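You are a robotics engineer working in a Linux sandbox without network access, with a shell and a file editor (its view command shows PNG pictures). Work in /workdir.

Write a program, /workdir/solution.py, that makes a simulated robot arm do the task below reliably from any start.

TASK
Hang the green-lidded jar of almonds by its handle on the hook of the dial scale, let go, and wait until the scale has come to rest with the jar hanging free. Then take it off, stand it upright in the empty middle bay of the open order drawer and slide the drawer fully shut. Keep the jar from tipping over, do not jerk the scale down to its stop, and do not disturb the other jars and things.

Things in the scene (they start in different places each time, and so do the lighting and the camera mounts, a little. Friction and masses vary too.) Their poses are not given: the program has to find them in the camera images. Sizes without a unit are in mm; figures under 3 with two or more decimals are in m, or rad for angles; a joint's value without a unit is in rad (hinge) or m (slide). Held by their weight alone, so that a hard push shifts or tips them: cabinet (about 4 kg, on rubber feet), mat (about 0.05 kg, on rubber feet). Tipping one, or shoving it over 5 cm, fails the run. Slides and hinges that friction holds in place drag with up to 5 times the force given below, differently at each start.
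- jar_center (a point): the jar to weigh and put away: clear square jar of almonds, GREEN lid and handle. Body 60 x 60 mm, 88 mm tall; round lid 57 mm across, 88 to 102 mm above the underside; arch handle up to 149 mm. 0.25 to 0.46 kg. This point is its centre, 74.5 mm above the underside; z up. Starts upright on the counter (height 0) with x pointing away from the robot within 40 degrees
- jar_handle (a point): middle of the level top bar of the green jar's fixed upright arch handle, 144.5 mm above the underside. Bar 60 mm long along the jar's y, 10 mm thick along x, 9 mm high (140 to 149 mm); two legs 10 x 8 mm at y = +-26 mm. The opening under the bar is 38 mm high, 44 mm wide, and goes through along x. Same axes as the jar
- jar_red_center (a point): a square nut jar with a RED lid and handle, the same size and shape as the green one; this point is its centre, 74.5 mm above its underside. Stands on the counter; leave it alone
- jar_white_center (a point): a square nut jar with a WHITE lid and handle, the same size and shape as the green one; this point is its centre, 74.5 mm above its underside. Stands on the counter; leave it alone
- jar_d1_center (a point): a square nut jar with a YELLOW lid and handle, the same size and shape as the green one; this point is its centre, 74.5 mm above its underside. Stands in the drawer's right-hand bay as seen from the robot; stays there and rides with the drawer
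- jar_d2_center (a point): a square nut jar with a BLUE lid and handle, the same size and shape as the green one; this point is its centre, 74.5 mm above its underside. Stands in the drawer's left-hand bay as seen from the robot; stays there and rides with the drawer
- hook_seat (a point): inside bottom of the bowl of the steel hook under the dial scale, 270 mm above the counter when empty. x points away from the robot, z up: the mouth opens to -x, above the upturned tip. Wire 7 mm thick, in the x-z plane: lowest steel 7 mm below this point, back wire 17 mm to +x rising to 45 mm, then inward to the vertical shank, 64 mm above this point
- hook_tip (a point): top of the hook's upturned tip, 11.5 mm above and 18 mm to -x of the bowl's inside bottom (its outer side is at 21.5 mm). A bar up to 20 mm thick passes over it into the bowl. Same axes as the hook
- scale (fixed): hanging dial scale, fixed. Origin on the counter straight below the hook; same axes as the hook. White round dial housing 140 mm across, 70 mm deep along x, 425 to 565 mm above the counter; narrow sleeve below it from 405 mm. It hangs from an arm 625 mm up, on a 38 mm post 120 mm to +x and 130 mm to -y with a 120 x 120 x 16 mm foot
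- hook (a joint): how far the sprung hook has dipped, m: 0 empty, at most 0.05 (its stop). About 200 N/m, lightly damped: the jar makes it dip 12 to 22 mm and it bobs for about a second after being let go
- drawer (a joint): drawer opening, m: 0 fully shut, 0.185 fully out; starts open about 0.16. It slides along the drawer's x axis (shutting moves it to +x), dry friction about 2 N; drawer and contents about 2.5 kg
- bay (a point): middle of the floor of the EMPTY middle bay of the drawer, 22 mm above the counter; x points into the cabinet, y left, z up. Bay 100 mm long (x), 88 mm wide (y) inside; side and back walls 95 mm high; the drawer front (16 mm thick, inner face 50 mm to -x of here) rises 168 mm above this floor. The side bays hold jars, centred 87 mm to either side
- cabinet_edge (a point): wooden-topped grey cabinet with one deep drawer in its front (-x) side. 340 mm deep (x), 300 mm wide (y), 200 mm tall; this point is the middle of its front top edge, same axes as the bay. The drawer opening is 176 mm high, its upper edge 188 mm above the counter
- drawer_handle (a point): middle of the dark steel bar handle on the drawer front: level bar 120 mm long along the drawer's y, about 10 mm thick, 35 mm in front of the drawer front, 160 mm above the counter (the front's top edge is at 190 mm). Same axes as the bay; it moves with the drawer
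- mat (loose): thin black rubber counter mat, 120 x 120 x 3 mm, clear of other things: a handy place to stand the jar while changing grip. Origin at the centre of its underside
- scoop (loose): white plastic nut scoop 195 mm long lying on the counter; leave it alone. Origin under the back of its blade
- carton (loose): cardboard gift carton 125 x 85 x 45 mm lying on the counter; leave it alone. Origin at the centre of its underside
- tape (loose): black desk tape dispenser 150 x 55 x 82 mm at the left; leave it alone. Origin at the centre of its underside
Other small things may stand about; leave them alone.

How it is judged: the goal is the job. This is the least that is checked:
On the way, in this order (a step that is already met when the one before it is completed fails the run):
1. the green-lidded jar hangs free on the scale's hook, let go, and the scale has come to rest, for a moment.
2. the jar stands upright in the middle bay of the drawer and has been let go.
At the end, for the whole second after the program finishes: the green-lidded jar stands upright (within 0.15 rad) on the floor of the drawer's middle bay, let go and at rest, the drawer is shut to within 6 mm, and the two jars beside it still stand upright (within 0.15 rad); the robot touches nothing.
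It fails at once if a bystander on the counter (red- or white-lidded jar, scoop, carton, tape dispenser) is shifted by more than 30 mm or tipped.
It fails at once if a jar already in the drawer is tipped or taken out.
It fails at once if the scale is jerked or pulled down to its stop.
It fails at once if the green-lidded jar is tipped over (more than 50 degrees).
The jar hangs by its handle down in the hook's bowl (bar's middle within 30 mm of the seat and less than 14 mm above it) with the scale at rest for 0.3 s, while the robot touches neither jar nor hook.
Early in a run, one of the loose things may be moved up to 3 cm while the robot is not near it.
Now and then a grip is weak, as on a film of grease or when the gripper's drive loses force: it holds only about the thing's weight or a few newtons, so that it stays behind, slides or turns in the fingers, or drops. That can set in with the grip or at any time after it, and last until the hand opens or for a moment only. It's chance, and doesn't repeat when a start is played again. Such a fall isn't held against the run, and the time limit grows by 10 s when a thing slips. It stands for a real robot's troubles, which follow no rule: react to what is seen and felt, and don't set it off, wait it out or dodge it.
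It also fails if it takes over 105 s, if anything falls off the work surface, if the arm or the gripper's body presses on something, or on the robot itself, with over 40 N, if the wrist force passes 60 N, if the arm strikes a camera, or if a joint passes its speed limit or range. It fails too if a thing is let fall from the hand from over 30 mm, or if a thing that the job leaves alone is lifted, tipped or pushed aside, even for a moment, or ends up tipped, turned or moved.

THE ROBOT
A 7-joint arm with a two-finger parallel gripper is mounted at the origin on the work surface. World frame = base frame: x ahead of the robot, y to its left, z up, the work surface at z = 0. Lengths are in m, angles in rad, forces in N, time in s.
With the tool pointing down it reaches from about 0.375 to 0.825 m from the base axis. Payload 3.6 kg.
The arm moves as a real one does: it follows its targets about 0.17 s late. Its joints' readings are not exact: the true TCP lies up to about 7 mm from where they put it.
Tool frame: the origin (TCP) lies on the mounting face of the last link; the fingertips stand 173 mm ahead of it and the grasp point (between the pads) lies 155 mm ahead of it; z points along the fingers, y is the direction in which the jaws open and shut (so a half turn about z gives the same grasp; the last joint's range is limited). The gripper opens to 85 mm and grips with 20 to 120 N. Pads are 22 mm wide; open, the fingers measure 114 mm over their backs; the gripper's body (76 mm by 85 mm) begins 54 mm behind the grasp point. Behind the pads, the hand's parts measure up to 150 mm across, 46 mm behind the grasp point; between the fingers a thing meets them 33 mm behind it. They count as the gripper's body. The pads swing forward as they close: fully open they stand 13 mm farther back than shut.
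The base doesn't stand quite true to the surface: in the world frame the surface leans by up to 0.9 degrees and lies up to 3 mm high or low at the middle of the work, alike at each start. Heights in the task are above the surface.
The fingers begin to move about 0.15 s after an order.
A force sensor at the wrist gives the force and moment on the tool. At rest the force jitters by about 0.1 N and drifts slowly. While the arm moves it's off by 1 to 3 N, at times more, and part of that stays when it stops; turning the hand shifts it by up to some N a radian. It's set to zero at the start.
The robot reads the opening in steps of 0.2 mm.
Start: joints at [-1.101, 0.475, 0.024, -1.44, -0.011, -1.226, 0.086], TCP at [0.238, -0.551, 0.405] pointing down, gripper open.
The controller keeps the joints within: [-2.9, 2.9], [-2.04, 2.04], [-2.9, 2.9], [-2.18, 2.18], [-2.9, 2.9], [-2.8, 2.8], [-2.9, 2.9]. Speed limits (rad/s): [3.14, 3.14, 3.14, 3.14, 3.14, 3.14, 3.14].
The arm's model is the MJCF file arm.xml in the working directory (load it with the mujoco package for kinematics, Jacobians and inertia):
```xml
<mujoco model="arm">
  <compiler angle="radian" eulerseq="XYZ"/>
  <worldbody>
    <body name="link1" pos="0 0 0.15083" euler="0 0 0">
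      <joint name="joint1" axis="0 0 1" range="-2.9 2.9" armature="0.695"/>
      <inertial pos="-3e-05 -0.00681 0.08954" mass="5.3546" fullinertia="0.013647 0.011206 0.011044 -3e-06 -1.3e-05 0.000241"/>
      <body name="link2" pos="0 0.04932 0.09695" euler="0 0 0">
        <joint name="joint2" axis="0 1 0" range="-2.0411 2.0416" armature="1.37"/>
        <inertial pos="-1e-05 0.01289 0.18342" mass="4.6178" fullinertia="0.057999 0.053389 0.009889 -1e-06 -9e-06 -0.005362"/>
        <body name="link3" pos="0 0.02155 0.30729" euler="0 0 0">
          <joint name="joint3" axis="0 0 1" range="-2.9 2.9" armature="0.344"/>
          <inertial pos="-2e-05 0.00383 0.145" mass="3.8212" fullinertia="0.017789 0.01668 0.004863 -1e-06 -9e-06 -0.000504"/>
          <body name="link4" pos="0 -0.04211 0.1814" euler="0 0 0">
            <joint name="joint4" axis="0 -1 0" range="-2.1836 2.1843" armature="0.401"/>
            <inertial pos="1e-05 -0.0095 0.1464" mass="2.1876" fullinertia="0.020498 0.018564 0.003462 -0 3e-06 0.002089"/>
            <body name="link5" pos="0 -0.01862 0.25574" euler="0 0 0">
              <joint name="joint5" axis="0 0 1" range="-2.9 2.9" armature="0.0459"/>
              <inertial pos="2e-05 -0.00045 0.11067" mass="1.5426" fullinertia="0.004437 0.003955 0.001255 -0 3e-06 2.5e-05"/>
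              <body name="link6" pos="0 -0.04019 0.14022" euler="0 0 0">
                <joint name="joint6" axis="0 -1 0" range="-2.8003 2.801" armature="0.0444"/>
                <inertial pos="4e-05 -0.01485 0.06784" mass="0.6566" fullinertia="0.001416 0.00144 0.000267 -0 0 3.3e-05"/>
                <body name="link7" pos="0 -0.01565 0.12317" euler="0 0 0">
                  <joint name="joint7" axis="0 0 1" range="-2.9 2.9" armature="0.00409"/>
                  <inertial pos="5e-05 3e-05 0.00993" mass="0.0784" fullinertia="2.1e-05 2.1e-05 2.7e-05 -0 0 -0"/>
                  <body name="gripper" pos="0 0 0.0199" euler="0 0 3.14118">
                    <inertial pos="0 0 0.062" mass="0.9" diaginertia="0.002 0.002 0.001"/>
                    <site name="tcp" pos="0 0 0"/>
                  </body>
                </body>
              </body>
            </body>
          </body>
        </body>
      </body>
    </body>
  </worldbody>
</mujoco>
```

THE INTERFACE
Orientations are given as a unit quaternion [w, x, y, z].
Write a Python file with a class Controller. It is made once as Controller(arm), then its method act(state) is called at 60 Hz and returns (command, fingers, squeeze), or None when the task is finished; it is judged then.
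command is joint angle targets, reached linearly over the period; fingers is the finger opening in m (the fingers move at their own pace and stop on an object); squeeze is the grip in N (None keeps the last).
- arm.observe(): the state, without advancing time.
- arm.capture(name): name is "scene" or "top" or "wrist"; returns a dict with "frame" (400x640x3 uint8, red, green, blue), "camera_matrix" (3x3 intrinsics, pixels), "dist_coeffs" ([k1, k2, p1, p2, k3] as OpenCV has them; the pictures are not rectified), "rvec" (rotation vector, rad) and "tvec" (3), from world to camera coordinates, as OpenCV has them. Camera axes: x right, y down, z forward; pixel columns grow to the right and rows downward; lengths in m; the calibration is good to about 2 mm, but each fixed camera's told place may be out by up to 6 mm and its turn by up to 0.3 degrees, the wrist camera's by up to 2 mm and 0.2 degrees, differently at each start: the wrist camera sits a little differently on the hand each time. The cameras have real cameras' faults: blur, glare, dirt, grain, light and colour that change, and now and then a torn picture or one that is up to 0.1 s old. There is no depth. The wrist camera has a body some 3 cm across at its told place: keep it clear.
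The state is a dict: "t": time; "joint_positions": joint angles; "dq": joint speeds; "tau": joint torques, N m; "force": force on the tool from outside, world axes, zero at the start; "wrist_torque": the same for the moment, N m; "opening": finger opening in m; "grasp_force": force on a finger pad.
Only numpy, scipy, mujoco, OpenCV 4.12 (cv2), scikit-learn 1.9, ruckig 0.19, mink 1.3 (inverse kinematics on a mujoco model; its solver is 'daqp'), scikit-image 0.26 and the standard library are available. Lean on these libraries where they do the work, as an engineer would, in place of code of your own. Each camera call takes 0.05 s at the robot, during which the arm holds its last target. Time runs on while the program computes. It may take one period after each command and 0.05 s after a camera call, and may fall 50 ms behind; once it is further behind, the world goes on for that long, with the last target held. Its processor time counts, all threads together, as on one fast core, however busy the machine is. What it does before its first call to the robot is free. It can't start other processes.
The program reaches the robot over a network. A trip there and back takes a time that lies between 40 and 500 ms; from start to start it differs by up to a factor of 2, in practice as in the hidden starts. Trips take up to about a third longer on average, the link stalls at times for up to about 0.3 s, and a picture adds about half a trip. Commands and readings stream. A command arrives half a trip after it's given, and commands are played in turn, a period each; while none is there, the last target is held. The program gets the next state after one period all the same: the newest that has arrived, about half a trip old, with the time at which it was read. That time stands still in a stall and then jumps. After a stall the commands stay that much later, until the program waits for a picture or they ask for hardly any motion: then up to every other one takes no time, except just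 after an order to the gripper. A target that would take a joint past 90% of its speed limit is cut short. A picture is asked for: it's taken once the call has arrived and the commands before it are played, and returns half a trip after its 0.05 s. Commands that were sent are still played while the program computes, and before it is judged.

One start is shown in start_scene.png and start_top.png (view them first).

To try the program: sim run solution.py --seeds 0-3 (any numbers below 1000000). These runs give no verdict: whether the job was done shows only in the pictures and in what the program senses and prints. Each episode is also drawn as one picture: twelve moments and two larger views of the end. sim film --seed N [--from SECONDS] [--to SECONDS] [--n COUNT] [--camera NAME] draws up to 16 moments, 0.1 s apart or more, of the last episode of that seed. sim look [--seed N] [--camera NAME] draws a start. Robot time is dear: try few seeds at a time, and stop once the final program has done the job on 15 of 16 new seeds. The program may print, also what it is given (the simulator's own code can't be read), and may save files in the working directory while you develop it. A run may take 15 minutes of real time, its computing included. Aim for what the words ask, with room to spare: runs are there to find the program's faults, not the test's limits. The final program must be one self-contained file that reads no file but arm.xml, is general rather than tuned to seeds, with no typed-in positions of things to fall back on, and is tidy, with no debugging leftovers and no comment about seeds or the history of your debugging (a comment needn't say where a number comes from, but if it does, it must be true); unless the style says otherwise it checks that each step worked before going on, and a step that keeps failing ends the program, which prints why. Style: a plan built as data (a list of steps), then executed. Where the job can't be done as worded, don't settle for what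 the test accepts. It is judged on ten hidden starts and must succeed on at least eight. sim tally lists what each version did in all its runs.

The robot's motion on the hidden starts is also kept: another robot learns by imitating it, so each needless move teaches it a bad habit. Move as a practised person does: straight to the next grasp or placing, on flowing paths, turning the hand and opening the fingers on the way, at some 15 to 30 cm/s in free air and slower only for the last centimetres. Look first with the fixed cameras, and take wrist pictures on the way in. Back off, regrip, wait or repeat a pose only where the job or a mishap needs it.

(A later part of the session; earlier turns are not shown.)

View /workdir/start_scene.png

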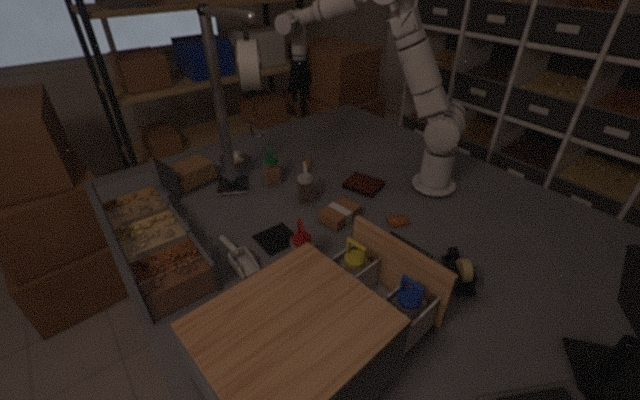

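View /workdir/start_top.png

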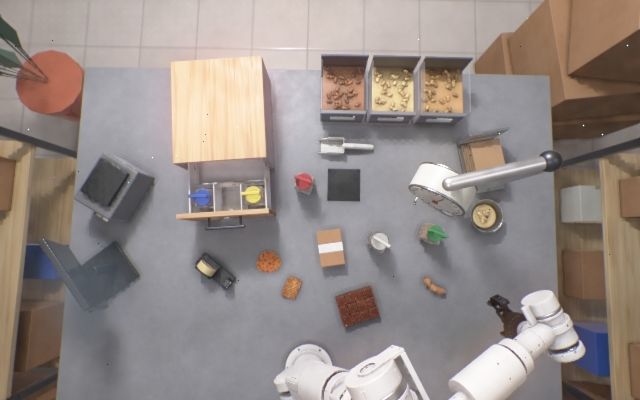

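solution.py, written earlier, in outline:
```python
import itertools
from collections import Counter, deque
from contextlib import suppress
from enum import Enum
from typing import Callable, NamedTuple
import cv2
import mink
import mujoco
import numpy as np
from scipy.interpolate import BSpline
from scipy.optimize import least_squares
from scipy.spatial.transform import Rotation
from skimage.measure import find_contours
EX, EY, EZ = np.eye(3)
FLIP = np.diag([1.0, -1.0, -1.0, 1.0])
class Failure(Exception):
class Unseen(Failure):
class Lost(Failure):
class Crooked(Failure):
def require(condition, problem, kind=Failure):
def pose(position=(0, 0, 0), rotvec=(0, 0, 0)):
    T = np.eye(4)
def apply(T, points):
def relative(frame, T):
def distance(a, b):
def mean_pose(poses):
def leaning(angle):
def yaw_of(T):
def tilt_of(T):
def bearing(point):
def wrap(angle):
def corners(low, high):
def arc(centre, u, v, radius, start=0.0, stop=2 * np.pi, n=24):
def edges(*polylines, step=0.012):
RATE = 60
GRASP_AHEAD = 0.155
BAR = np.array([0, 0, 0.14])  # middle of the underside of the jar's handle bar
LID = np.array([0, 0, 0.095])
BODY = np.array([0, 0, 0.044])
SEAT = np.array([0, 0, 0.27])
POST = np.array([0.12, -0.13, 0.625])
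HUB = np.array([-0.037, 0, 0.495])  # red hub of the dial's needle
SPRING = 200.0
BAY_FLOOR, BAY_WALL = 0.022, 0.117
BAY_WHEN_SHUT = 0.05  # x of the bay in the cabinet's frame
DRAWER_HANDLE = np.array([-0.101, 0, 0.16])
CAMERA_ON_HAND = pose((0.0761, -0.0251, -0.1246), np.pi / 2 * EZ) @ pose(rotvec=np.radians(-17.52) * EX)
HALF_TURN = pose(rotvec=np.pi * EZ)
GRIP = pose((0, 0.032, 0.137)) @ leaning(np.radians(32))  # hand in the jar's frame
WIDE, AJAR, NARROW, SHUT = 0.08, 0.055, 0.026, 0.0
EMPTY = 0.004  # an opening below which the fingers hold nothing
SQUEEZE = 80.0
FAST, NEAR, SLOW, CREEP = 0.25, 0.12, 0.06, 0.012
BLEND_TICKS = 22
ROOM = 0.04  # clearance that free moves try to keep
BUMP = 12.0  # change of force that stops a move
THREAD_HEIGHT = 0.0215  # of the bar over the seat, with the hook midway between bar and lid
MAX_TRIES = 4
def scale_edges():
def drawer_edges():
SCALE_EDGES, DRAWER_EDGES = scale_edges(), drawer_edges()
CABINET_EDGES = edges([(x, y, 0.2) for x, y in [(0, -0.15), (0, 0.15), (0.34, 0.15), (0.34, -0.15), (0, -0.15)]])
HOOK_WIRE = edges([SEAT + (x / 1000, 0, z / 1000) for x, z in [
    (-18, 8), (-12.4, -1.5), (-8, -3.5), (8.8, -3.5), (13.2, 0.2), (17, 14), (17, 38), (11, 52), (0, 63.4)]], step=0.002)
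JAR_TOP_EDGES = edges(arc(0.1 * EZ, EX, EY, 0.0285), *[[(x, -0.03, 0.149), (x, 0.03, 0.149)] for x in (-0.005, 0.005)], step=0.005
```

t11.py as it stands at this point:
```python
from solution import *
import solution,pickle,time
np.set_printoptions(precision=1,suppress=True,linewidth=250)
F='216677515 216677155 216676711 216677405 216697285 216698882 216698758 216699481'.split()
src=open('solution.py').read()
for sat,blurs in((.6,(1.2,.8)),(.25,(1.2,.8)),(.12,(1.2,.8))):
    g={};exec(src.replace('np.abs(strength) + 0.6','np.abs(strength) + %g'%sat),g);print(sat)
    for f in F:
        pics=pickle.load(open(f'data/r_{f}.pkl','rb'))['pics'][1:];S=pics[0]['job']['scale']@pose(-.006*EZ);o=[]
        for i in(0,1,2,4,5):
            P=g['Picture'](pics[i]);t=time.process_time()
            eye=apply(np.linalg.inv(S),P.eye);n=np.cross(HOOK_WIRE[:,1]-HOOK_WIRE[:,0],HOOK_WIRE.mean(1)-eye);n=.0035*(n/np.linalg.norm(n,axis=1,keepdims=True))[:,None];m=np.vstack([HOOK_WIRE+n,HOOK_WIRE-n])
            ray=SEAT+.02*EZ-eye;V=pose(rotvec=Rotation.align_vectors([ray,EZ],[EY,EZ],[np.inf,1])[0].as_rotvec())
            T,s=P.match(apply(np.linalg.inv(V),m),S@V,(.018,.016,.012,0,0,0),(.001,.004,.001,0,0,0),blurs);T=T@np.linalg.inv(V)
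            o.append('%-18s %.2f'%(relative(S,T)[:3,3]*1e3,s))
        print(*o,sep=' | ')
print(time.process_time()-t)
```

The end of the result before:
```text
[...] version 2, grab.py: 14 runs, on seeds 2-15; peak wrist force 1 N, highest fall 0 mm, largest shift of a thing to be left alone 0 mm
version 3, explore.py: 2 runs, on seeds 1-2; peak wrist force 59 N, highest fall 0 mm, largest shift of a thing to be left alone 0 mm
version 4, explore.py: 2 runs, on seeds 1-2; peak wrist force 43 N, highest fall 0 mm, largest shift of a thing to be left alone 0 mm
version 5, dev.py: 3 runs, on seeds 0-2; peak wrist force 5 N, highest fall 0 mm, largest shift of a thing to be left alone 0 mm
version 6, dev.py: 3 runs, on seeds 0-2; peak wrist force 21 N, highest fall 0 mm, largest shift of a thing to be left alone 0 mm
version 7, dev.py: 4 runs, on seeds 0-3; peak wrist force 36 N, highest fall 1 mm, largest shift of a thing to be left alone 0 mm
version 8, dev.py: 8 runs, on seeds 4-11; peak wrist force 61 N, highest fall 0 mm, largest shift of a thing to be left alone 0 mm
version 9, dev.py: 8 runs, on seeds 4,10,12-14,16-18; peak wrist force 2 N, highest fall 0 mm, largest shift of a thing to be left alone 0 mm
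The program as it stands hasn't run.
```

```bash
cd /workdir && cat hooktail.py; cat > t12.py <<'E'
from solution import *
import pickle
F='216677515 216677155 216676711 216677405 216697285 216698882 216698758 216699481'.split()
rows=[]
for f in F:
    pics=pickle.load(open(f'data/r_{f}.pkl','rb'))['pics'][1:];S=pics[0]['job']['scale']@pose(-.006*EZ);o=[]
    for i in(0,1,2,4,5):
        P=Picture(pics[i]);u,v=P.project(apply(S,SEAT+.03*EZ)).astype(int)
        im=np.pad(pics[i]['frame'],((150,150),(150,150),(0,0)))[v+150-120:v+150+120,u+150-120:u+150+120]
        o.append(im)
    rows.append(np.hstack(o))
cv2.imwrite('pics/a.png',cv2.resize(np.vstack(rows[:4]),None,fx=1.4,fy=1.4)[...,::-1]);cv2.imwrite('pics/b.png',cv2.resize(np.vstack(rows[4:]),None,fx=1.4,fy=1.4)[...,::-1])
E
python t12.py; python t11.py | head -9
```

View /workdir/pics/a.png

```text
def views(self):
    self.fingers=.009;self.held=None;out=[]
    for side,V in((np.pi,[(-.125,.05,0),(-.1,.045,0),(-.085,.035,-.18)]),(0,[(-.125,.05,0),(-.1,.045,0),(-.085,.035,0)])):
        for x,z,tw in V:
            yield from self.travel(self.scale@pose(SEAT+(x,0,z),(side+tw)*EZ)@pose(-BAR)@GRIP)
            yield from self.look('wrist')
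        self.way_out=[],-.05*self.scale[:3,0]
PLAN[1:]=[Step('views',views)]
0.6
[1.7 4.5 1.5]      0.47 | [2.4 5.  0.9]      0.51 | [3.7 6.2 0.2]      0.37 | [-0.7  3.6 -2.3]   0.54 | [-1.2  4.1 -1.9]   0.53
[ 6.8  2.3 -1.3]   0.54 | [ 6.4  1.5 -0.9]   0.45 | [ 7.1  2.  -1.8]   0.47 | [ 5.6  1.4 -3.4]   0.53 | [ 5.7  1.2 -3.7]   0.49
[12.5  9.5 -2.2]   0.43 | [6.  0.5 1.5]      0.47 | [10.6  7.  -0.6]   0.46 | [ 4.9  5.9 -1.1]   0.39 | [ 5.2  5.7 -1.7]   0.45
[-5.1  0.8  1.6]   0.48 | [-4.5  0.9  1.1]   0.54 | [-4.7  1.1  0.8]   0.46 | [-4.1  3.6 -1. ]   0.36 | [-0.6 -0.9 -4.2]   0.33
[ 1.4 -0.5  1.7]   0.48 | [ 9.4 12.7 -3.9]   0.35 | [ 0.8 -1.7  2.3]   0.53 | [ 3.8 -2.4 -4. ]   0.39 | [ 2.8 -2.  -2.6]   0.36
[ 5.2 12.8  2.5]   0.51 | [ 6.1 13.1  1.6]   0.52 | [ 5.4 12.5  2.1]   0.47 | [ 4.5 12.9 -0.6]   0.35 | [ 4.  13.4 -0.3]   0.34
[ 8.  -1.2  1.6]   0.50 | [ 8.7 -0.8  1.4]   0.56 | [9.2 0.2 0.5]      0.58 | [ 6.1  5.4 -0. ]   0.35 | [ 7.7  3.4 -1.5]   0.48
[4.1 0.8 2.2]      0.47 | [ 3.5 -0.2  2.4]   0.51 | [ 3.1 -1.3  3.1]   0.58 | [ 3.3  0.6 -0.2]   0.42 | [ 4.3 -0.6 -0.8]   0.40
```

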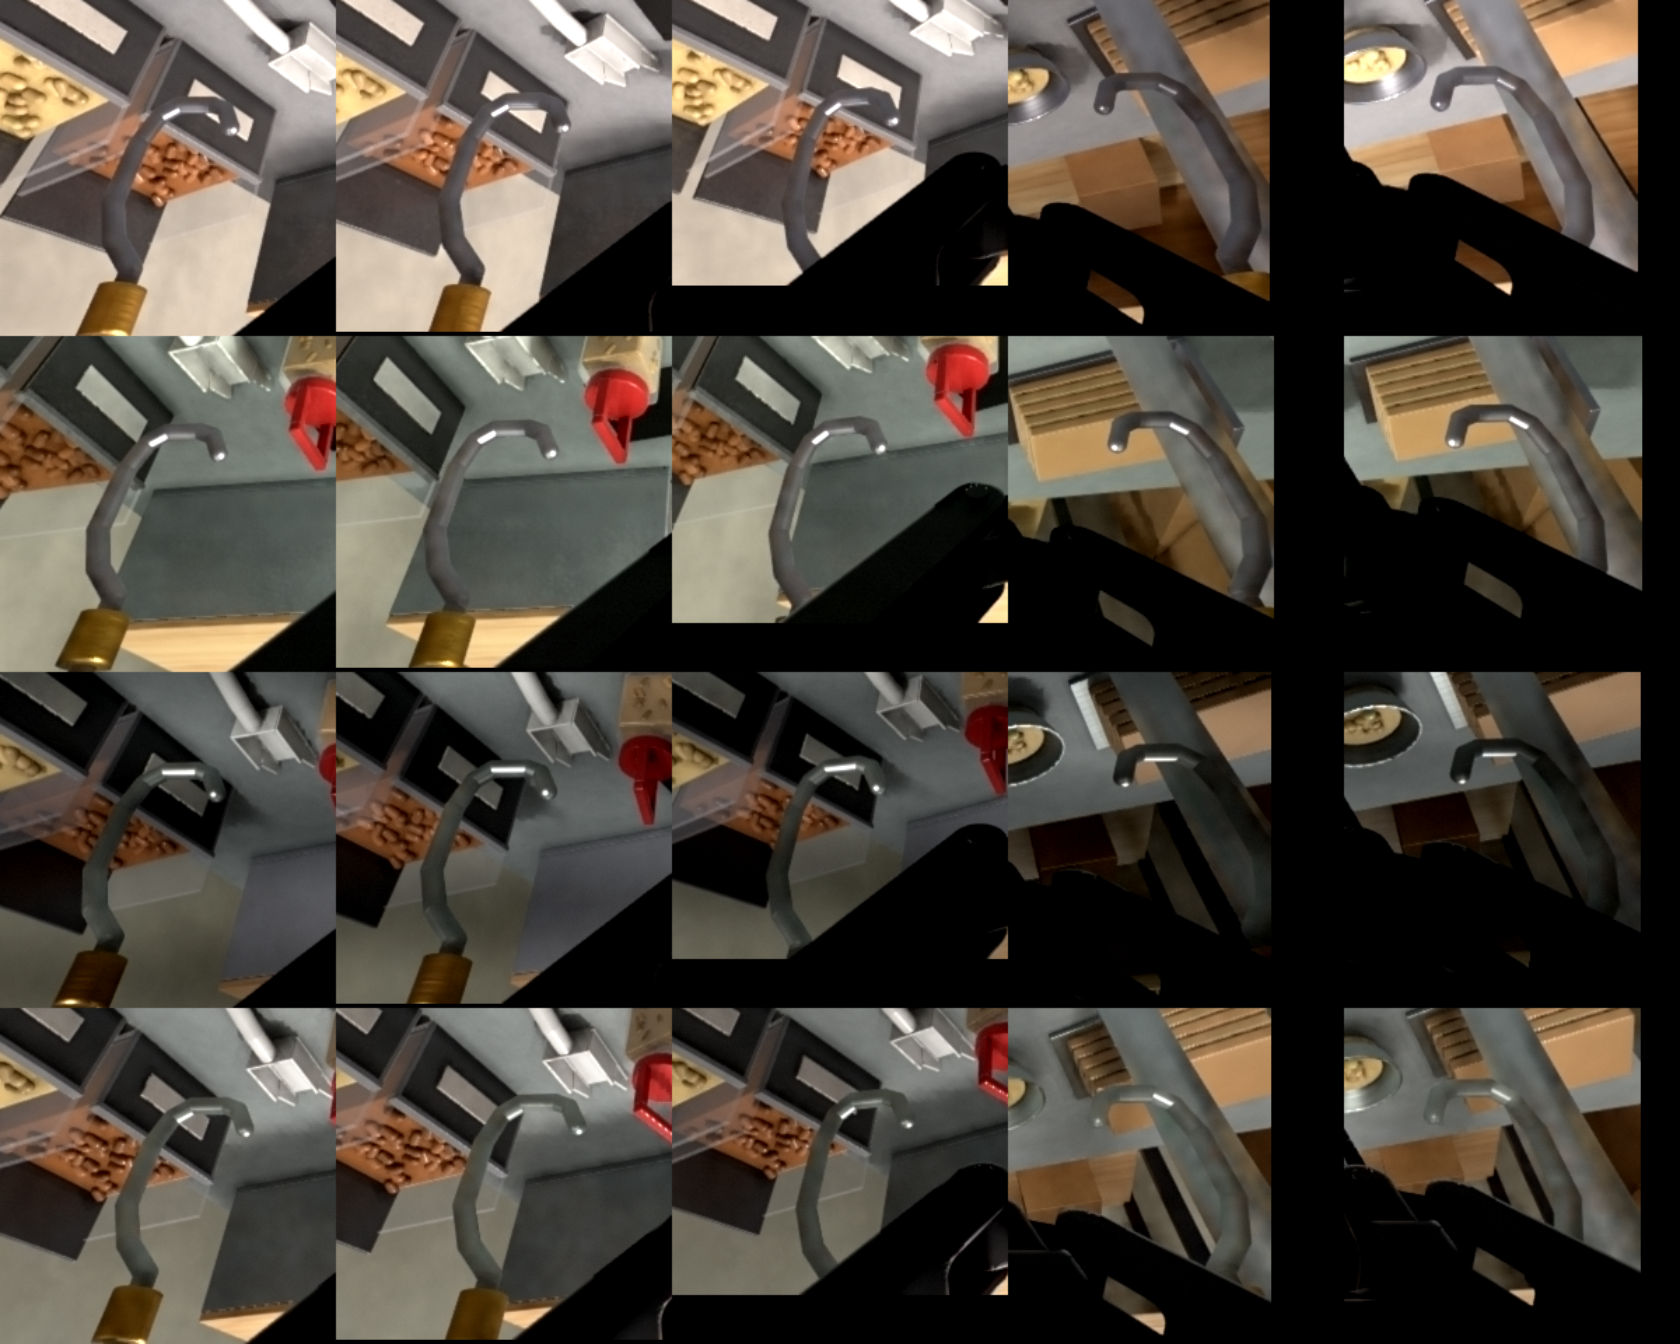

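```bash
cd /workdir && cat > t13.py <<'E'
from solution import *
import solution,pickle,time,sys
np.set_printoptions(precision=1,suppress=True,linewidth=250)
F='216677515 216677155 216676711 216677405 216697285 216698882 216698758 216699481'.split()
W=[(-18, 8), (-12.4, -1.5), (-8, -3.5), (8.8, -3.5), (13.2, 0.2), (17, 14), (17, 38), (11, 52), (0, 63.4)]
def model(eye,W=W,cap=True,collar=None):
    wire=edges([SEAT + (x / 1000, 0, z / 1000) for x, z in W],step=.002)
    n=np.cross(wire[:,1]-wire[:,0],wire.mean(1)-eye);n=.0035*(n/np.linalg.norm(n,axis=1,keepdims=True))[:,None]
    m=[wire+n,wire-n]
    if cap:
        u=n[0,0]/.0035;r=wire[0,0]-eye;v=np.cross(u,r/np.linalg.norm(r));v*=np.sign(v@(wire[0,0]-wire[0,1]))
        m.append(edges(arc(wire[0,0],u,v,.0035,0,np.pi,n=8)))
    return np.vstack(m)
def fit(P,S,**k):
    eye=apply(np.linalg.inv(S),P.eye);m=model(eye,**k)
    ray=SEAT+.02*EZ-eye;V=pose(rotvec=Rotation.align_vectors([ray,EZ],[EY,EZ],[np.inf,1])[0].as_rotvec())
    T,s=P.match(apply(np.linalg.inv(V),m),S@V,(.018,.016,.012,0,0,0),(.001,.004,.001,0,0,0),(1.2,.8));return T@np.linalg.inv(V),s
def opened(p,k):
    p=dict(p)
    if k:p['frame']=cv2.morphologyEx(p['frame'],cv2.MORPH_OPEN,cv2.getStructuringElement(cv2.MORPH_ELLIPSE,(k,k)))
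    return Picture(p)
if __name__=='__main__':
  for k in (0,7,11):
    print(k);rows=[]
    for f in F:
        pics=pickle.load(open(f'data/r_{f}.pkl','rb'))['pics'][1:];S=pics[0]['job']['scale']@pose(-.006*EZ);o=[];ims=[]
        for i in(0,1,2,4,5):
            P=opened(pics[i],k);T,s=fit(P,S)
            o.append('%-18s %.2f'%(relative(S,T)[:3,3]*1e3,s))
            u,v=P.project(apply(T,SEAT+.035*EZ)).astype(int)
            im=cv2.resize(np.pad((255*(pics[i]['frame']/255)**.6).astype(np.uint8),((150,150),(150,150),(0,0)))[v+150-100:v+150+100,u+150-70:u+150+70],None,fx=3,fy=3,interpolation=cv2.INTER_CUBIC)
            for q in P.project(apply(T,model(apply(np.linalg.inv(T),P.eye)).mean(1))):cv2.circle(im,tuple(np.rint((q-(u-70,v-100)+.5)*3-.5).astype(int)),1,(255,0,0),-1)
            ims.append(im)
        rows.append(np.hstack([ims[i] for i in (0,1,3,4)]))
        print(*o,sep=' | ')
    if k==7:cv2.imwrite('pics/a.png',np.vstack(rows[:3])[...,::-1])
E
python t13.py
```

View /workdir/pics/a.png

```text
0
[2.2 5.1 0.8]      0.46 | [2.4 5.  0.9]      0.49 | [3.7 6.2 0.1]      0.38 | [-0.7  3.6 -2.3]   0.55 | [-1.2  4.1 -1.9]   0.54
[ 6.8  2.3 -1.3]   0.50 | [ 6.6  1.9 -1.1]   0.43 | [ 7.6  2.7 -2.3]   0.46 | [ 5.8  1.  -3.6]   0.53 | [ 6.1  0.9 -3.9]   0.49
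[ 4.8 -0.7  2.7]   0.42 | [6.3 0.8 1.2]      0.45 | [10.6  7.  -0.6]   0.42 | [ 4.9  5.9 -1.1]   0.39 | [ 5.2  5.7 -1.6]   0.45
[-4.6  1.4  0.9]   0.45 | [-4.3  1.1  0.7]   0.52 | [-4.4  1.4  0.5]   0.45 | [-4.1  3.6 -1. ]   0.34 | [-0.6 -0.9 -4.2]   0.31
[2.  0.2 1.2]      0.47 | [ 1.8 -0.6  1.6]   0.41 | [ 1.3 -1.   1.9]   0.51 | [ 0.5  1.4 -0.6]   0.40 | [ 2.8 -2.  -2.6]   0.37
[ 5.7 13.5  2.1]   0.50 | [ 6.1 13.1  1.6]   0.51 | [ 5.4 12.5  2.1]   0.44 | [ 4.5 12.9 -0.6]   0.36 | [ 4.  13.4 -0.3]   0.36
[ 8.  -1.2  1.6]   0.48 | [ 8.7 -0.8  1.3]   0.53 | [ 9.  -0.2  0.7]   0.56 | [ 6.7  4.8 -0.4]   0.37 | [ 7.7  3.4 -1.5]   0.49
[3.8 0.3 2.2]      0.46 | [3.8 0.1 2.1]      0.49 | [ 3.6 -0.7  2.6]   0.55 | [ 3.4  0.6 -0.1]   0.42 | [ 4.3 -0.5 -0.9]   0.40
7
[ 3.9  7.4 -0.1]   0.34 | [2.9 5.9 0.7]      0.42 | [3.3 6.  0.5]      0.26 | [-0.7  3.6 -2.3]   0.52 | [-0.3  3.1 -2.6]   0.52
[ 6.9  2.3 -1.2]   0.46 | [ 6.6  1.9 -1.1]   0.34 | [ 7.4  2.5 -1.8]   0.35 | [ 5.8  1.  -3.6]   0.46 | [ 5.7  1.1 -3.6]   0.44
[ 5.1 -0.3  2.4]   0.40 | [7.1 2.  0.6]      0.40 | [6.5 0.7 1.1]      0.41 | [ 4.9  5.9 -1.2]   0.30 | [ 5.5  5.3 -1.8]   0.39
[-5.4  0.3  1.7]   0.38 | [-4.5  0.9  1.1]   0.47 | [-4.7  1.1  0.7]   0.40 | [-3.8  3.3 -1.2]   0.29 | [-3.9  3.  -0.7]   0.27
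[ 1.7 -0.3  1.2]   0.38 | [ 1.8 -0.6  1.5]   0.35 | [3.1 1.5 0.1]      0.43 | [ 0.2  1.7 -0.3]   0.31 | [ 4.6 -5.  -4.7]   0.33
[ 5.5 13.1  2.2]   0.48 | [ 6.2 13.7  1.7]   0.45 | [ 5.7 12.9  2.1]   0.37 | [ 4.8 12.6 -0.8]   0.30 | [ 4.7 12.7 -0.6]   0.29
[ 8.5 -1.   1.4]   0.41 | [ 8.4 -1.2  1.5]   0.46 | [ 8.9 -0.1  0.9]   0.43 | [ 7.3  4.2 -1. ]   0.35 | [ 8.   3.1 -1.7]   0.47
[3.8 0.5 2.4]      0.42 | [3.7 0.2 2.3]      0.46 | [ 3.7 -0.6  2.7]   0.51 | [ 3.6  0.2 -0.3]   0.35 | [ 4.2 -0.6 -0.8]   0.34
11
[3.4 6.7 0.4]      0.21 | [3.3 6.8 0.4]      0.35 | [0.8 2.6 2.2]      0.20 | [-0.7  3.6 -2.3]   0.49 | [-0.3  3.1 -2.6]   0.47
[ 7.7  3.4 -1.9]   0.41 | [ 6.6  2.  -1. ]   0.27 | [ 6.9  1.9 -1.1]   0.32 | [ 5.8  1.  -3.6]   0.41 | [ 6.   0.7 -3.7]   0.38
[5.7 0.4 2.1]      0.39 | [7.3 2.4 0.5]      0.36 | [6.5 0.9 1.4]      0.37 | [ 5.6  5.4 -1.8]   0.26 | [ 5.4  5.3 -1.9]   0.38
[-5.4  0.3  1.7]   0.36 | [-4.5  0.9  1.1]   0.43 | [-5.2  0.4  1.2]   0.37 | [-3.9  3.2 -1.1]   0.25 | [-3.6  2.6 -0.9]   0.26
[ 1.7 -0.4  1.1]   0.30 | [ 1.9 -0.7  1.5]   0.32 | [ 3.3  1.9 -0.1]   0.36 | [ 1.6 -0.  -1.4]   0.25 | [ 7.  -8.  -7.1]   0.31
[ 5.5 13.1  2.2]   0.44 | [ 6.  13.3  2. ]   0.43 | [ 5.9 13.4  2. ]   0.34 | [ 5.1 12.4 -1.2]   0.22 | [ 9.4  6.7 -5.7]   0.23
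[ 7.9 -1.7  1.9]   0.34 | [ 7.9 -1.9  2. ]   0.43 | [ 9.  -0.1  1. ]   0.37 | [ 7.1  4.5 -0.6]   0.34 | [ 8.   3.1 -1.7]   0.45
[3.5 0.  2.5]      0.41 | [3.7 0.2 2.2]      0.43 | [ 3.8 -0.7  2.7]   0.50 | [ 3.6  0.2 -0.3]   0.30 | [ 4.5 -1.  -1.1]   0.28
```

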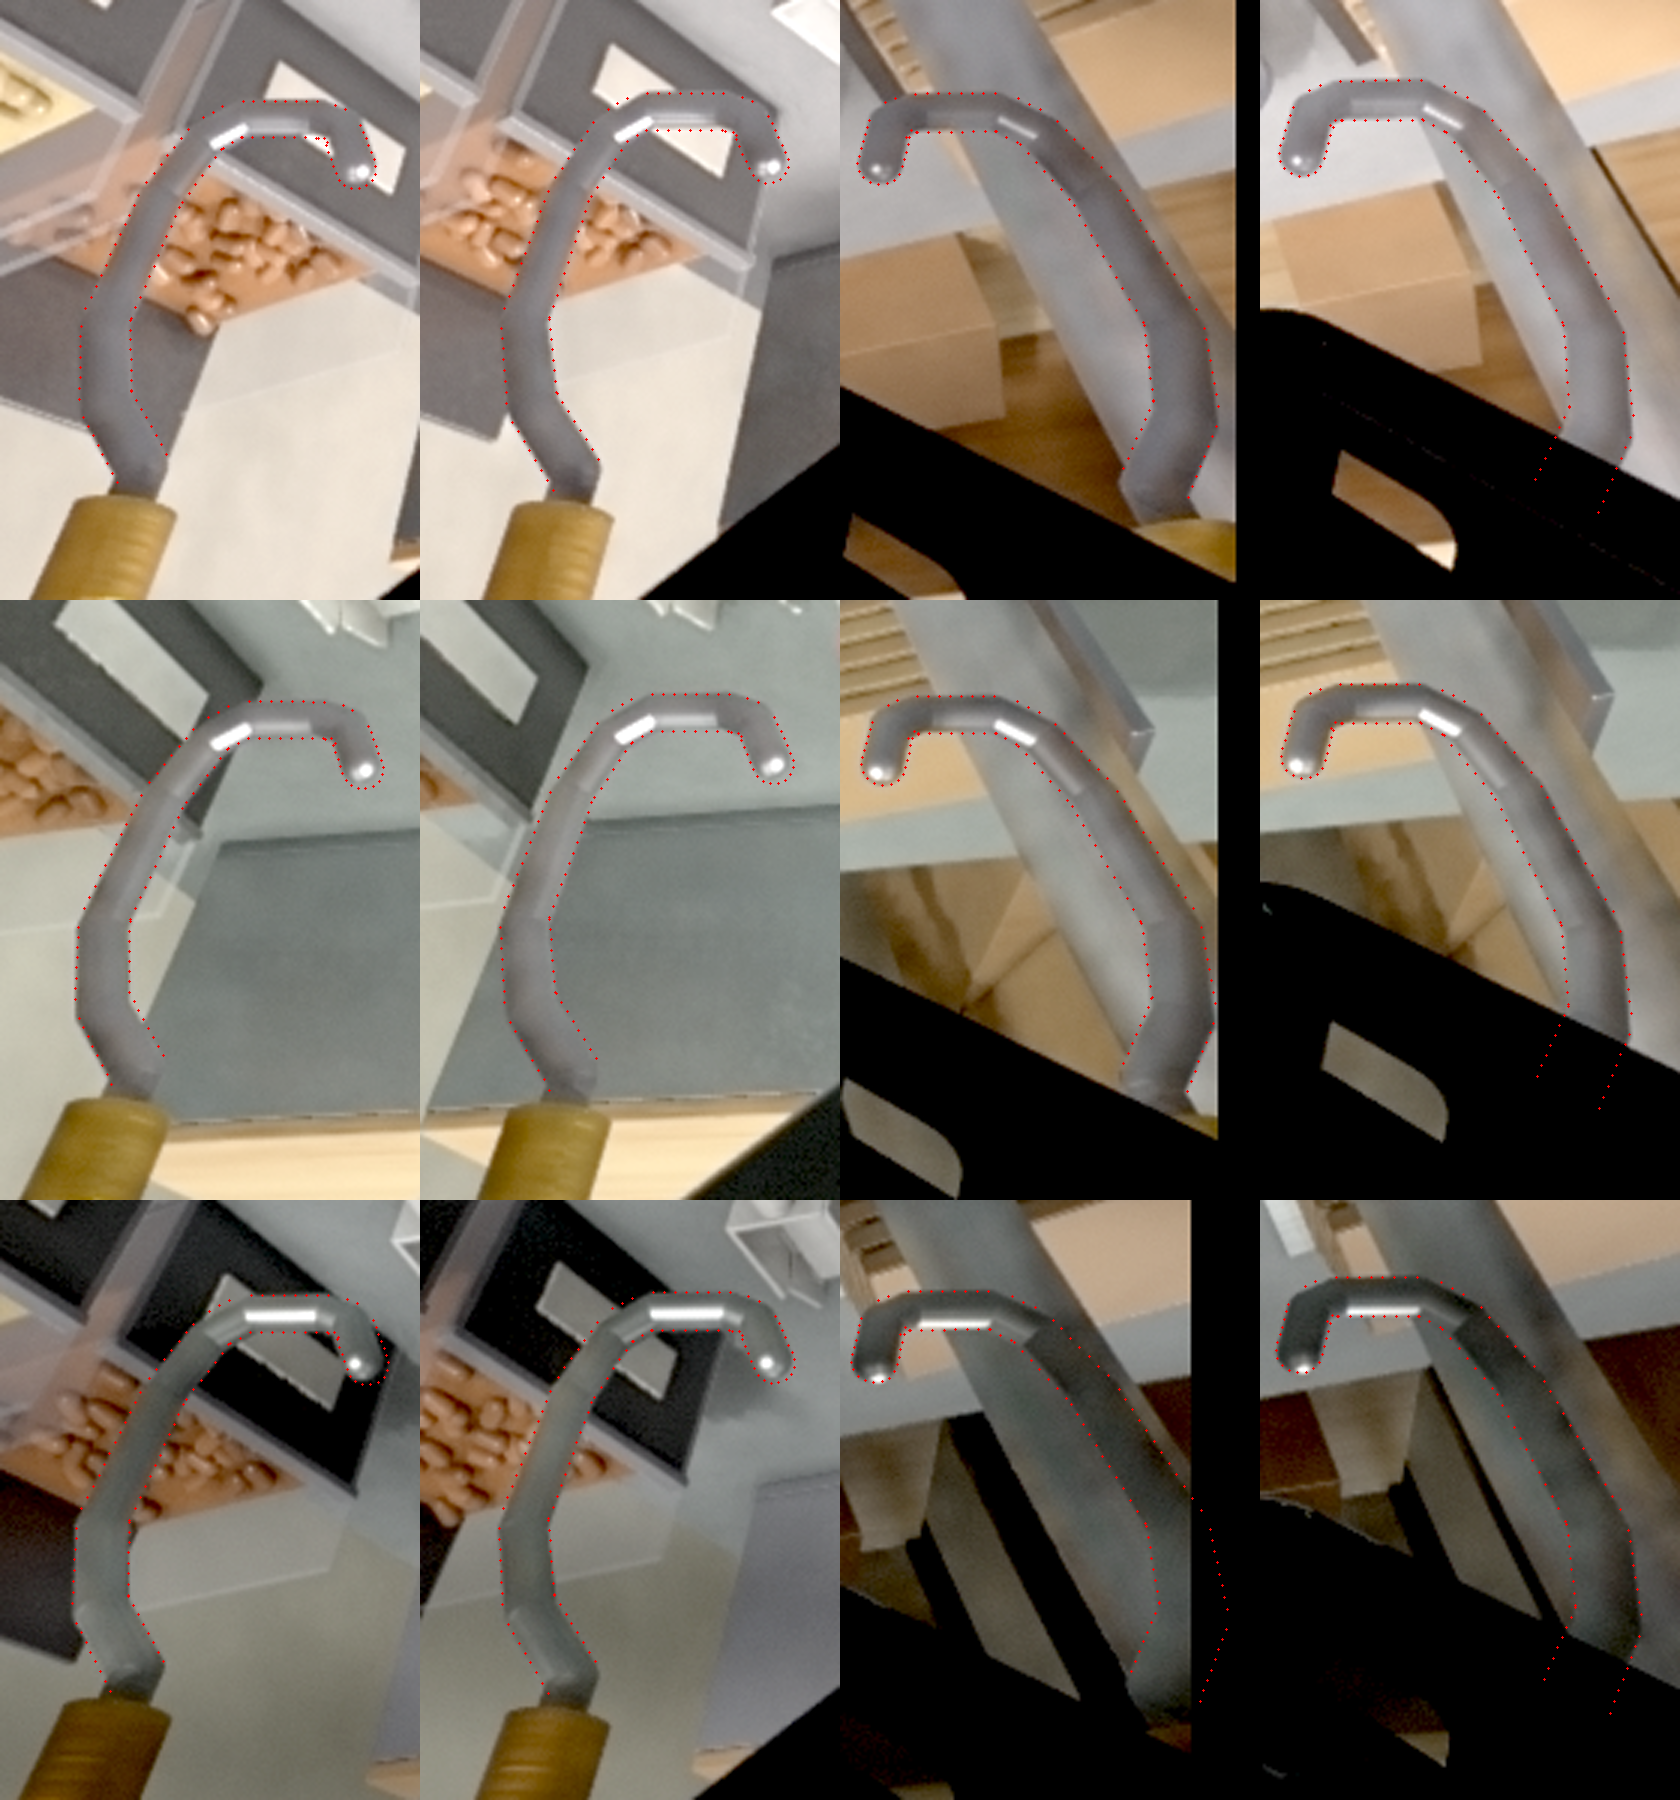

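```bash
cd /workdir && cat > t14.py <<'E'
from t13 import *
from scipy.optimize import minimize
def model2(eye,x):
    W=[(-18,8),tuple(x[0:2]),(x[2],-3.5),(x[3],-3.5),tuple(x[4:6]),(17,x[6]),(17,x[7]),tuple(x[8:10]),(0,x[10])]
    n=[5,2,8,3,7,12,8,8];wire=np.vstack([edges([SEAT+(a[0]/1e3,0,a[1]/1e3),SEAT+(b[0]/1e3,0,b[1]/1e3)],step=np.hypot(*np.subtract(a,b))/1e3/k) for (a,b),k in zip(itertools.pairwise(W),n)])
    col=edges([SEAT+x[11]/1e3*EZ,SEAT+(x[11]+16)/1e3*EZ],step=.002)
    m=[]
    for w,r in((col,x[12]/1e3),(wire,x[13]/1e3)):
        nn=np.cross(w[:,1]-w[:,0],w.mean(1)-eye);nn=r*(nn/np.linalg.norm(nn,axis=1,keepdims=True))[:,None];m+=[w+nn,w-nn]
    u=nn[0,0]/r;ry=wire[0,0]-eye;v=np.cross(u,ry/np.linalg.norm(ry));v*=np.sign(v@(wire[0,0]-wire[0,1]))
    m.append(edges(arc(wire[0,0],u,v,r,0,np.pi,n=8)))
    b=bearing(eye);m.append(edges(arc(col[0,0],EX,EY,x[12]/1e3,b-1.4,b+1.4,n=8)))
    return np.vstack(m)
G=[]
for f in F:
    pics=pickle.load(open(f'data/r_{f}.pkl','rb'))['pics'][1:];S=pics[0]['job']['scale']@pose(-.006*EZ)
    for I in((0,1,2),(4,5)):
        Ps=[Picture(pics[i]) for i in I];T=fit(opened(pics[I[0]],7),S)[0];G.append([Ps,T,S])
x=np.array([-12.4,-1.5,-8,8.8,13.2,.2,14,38,11,52,63.4,69,6,3.5])
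def sc(Ps,T,x,b=.8):return sum(P.edge_scores(model2(apply(np.linalg.inv(T),P.eye),x),T[None],b)[0] for P in Ps)
for z in range(64,76):print(z,[round(sum(sc(g[0],g[1],np.r_[x[:11],z,r,3.5]) for g in G[::2]),2) for r in(5,5.5,6,6.5,7,7.5)])
best=max(((z,r) for z in np.arange(64,76,.5) for r in (5,5.5,6,6.5,7)),key=lambda a:sum(sc(g[0],g[1],np.r_[x[:11],a,3.5]) for g in G[::2]));x[11:13]=best
for it in range(3):
    for g in G:
        Ps,T,S=g;ms=[model2(apply(np.linalg.inv(T),P.eye),x) for P in Ps]
        mv=lambda d:T@pose(d[:3]/1e3,d[3]/100*EZ)
        r=minimize(lambda d:-sum(P.edge_scores(m,mv(d)[None],.8)[0] for P,m in zip(Ps,ms)),np.zeros(4),method='Nelder-Mead',options=dict(initial_simplex=np.vstack([np.zeros(4),np.eye(4)*.7]),xatol=.02,fatol=1e-4));g[1]=mv(r.x)
    for st in(.6,.25):
      for k in range(len(x)):
        x=max((x+np.eye(len(x))[k]*d*st for d in(-2,-1,0,1,2)),key=lambda y:sum(sc(g[0],g[1],y) for g in G))
    print(x,sum(sc(g[0],g[1],x) for g in G)/40)
for g in G:print(relative(g[2],g[1])[:3,3]*1e3,np.degrees(yaw_of(relative(g[2],g[1]))).round(1))
pickle.dump([g[1] for g in G],open('data/hooktruth.pkl','wb'))
E
time python t14.py
```

```text
64 [np.float32(8.94), np.float32(9.02), np.float32(9.21), np.float32(9.34), np.float32(9.46), np.float32(9.43)]
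65 [np.float32(8.93), np.float32(9.06), np.float32(9.27), np.float32(9.38), np.float32(9.5), np.float32(9.48)]
66 [np.float32(8.87), np.float32(9.02), np.float32(9.24), np.float32(9.38), np.float32(9.48), np.float32(9.45)]
67 [np.float32(9.12), np.float32(9.26), np.float32(9.42), np.float32(9.49), np.float32(9.55), np.float32(9.5)]
68 [np.float32(9.39), np.float32(9.58), np.float32(9.8), np.float32(9.84), np.float32(9.84), np.float32(9.73)]
69 [np.float32(9.29), np.float32(9.44), np.float32(9.64), np.float32(9.76), np.float32(9.88), np.float32(9.84)]
70 [np.float32(9.08), np.float32(9.2), np.float32(9.39), np.float32(9.46), np.float32(9.51), np.float32(9.47)]
71 [np.float32(9.07), np.float32(9.18), np.float32(9.29), np.float32(9.32), np.float32(9.36), np.float32(9.33)]
72 [np.float32(8.97), np.float32(9.06), np.float32(9.2), np.float32(9.24), np.float32(9.26), np.float32(9.24)]
73 [np.float32(9.02), np.float32(9.1), np.float32(9.18), np.float32(9.2), np.float32(9.23), np.float32(9.19)]
74 [np.float32(8.93), np.float32(9.01), np.float32(9.13), np.float32(9.16), np.float32(9.18), np.float32(9.15)]
75 [np.float32(8.93), np.float32(8.99), np.float32(9.05), np.float32(9.07), np.float32(9.11), np.float32(9.09)]
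[-12.7  -0.9  -8.    8.   12.9   0.2  13.4  38.4  10.8  52.2  63.4  68.8   7.    3.5] 0.4158333
[-12.7  -0.9  -8.    8.   12.9   0.2  13.4  38.6  10.8  52.2  63.4  68.8   7.    3.5] 0.41934747
[-12.7  -0.9  -8.    8.   12.9   0.2  13.4  38.6  10.8  52.2  63.4  68.8   7.    3.5] 0.41974077
[3.2 5.3 0.5] 3.1
[-1.6  4.7 -1.6] -0.8
[ 6.7  1.  -1. ] 4.0
[ 5.7  1.4 -3.6] -0.3
[6.5 0.3 1.3] 3.9
[ 5.4  5.1 -1.6] 1.4
[-3.8  1.5  0.5] 3.6
[-3.8  3.3 -1.1] -0.5
[ 1.7 -1.3  1.5] 3.6
[ 0.3  1.6 -0.4] -0.1
[ 5.9 12.9  1.9] 1.7
[ 4.2 13.3 -0.5] -0.3
[ 9.5 -0.3  0.6] 2.9
[ 7.   4.4 -0.8] -0.2
[ 3.6 -0.8  2.6] 2.3
[ 3.6  0.3 -0.3] -0.2

real	0m18.778s
user	0m18.653s
sys	0m0.716s
```

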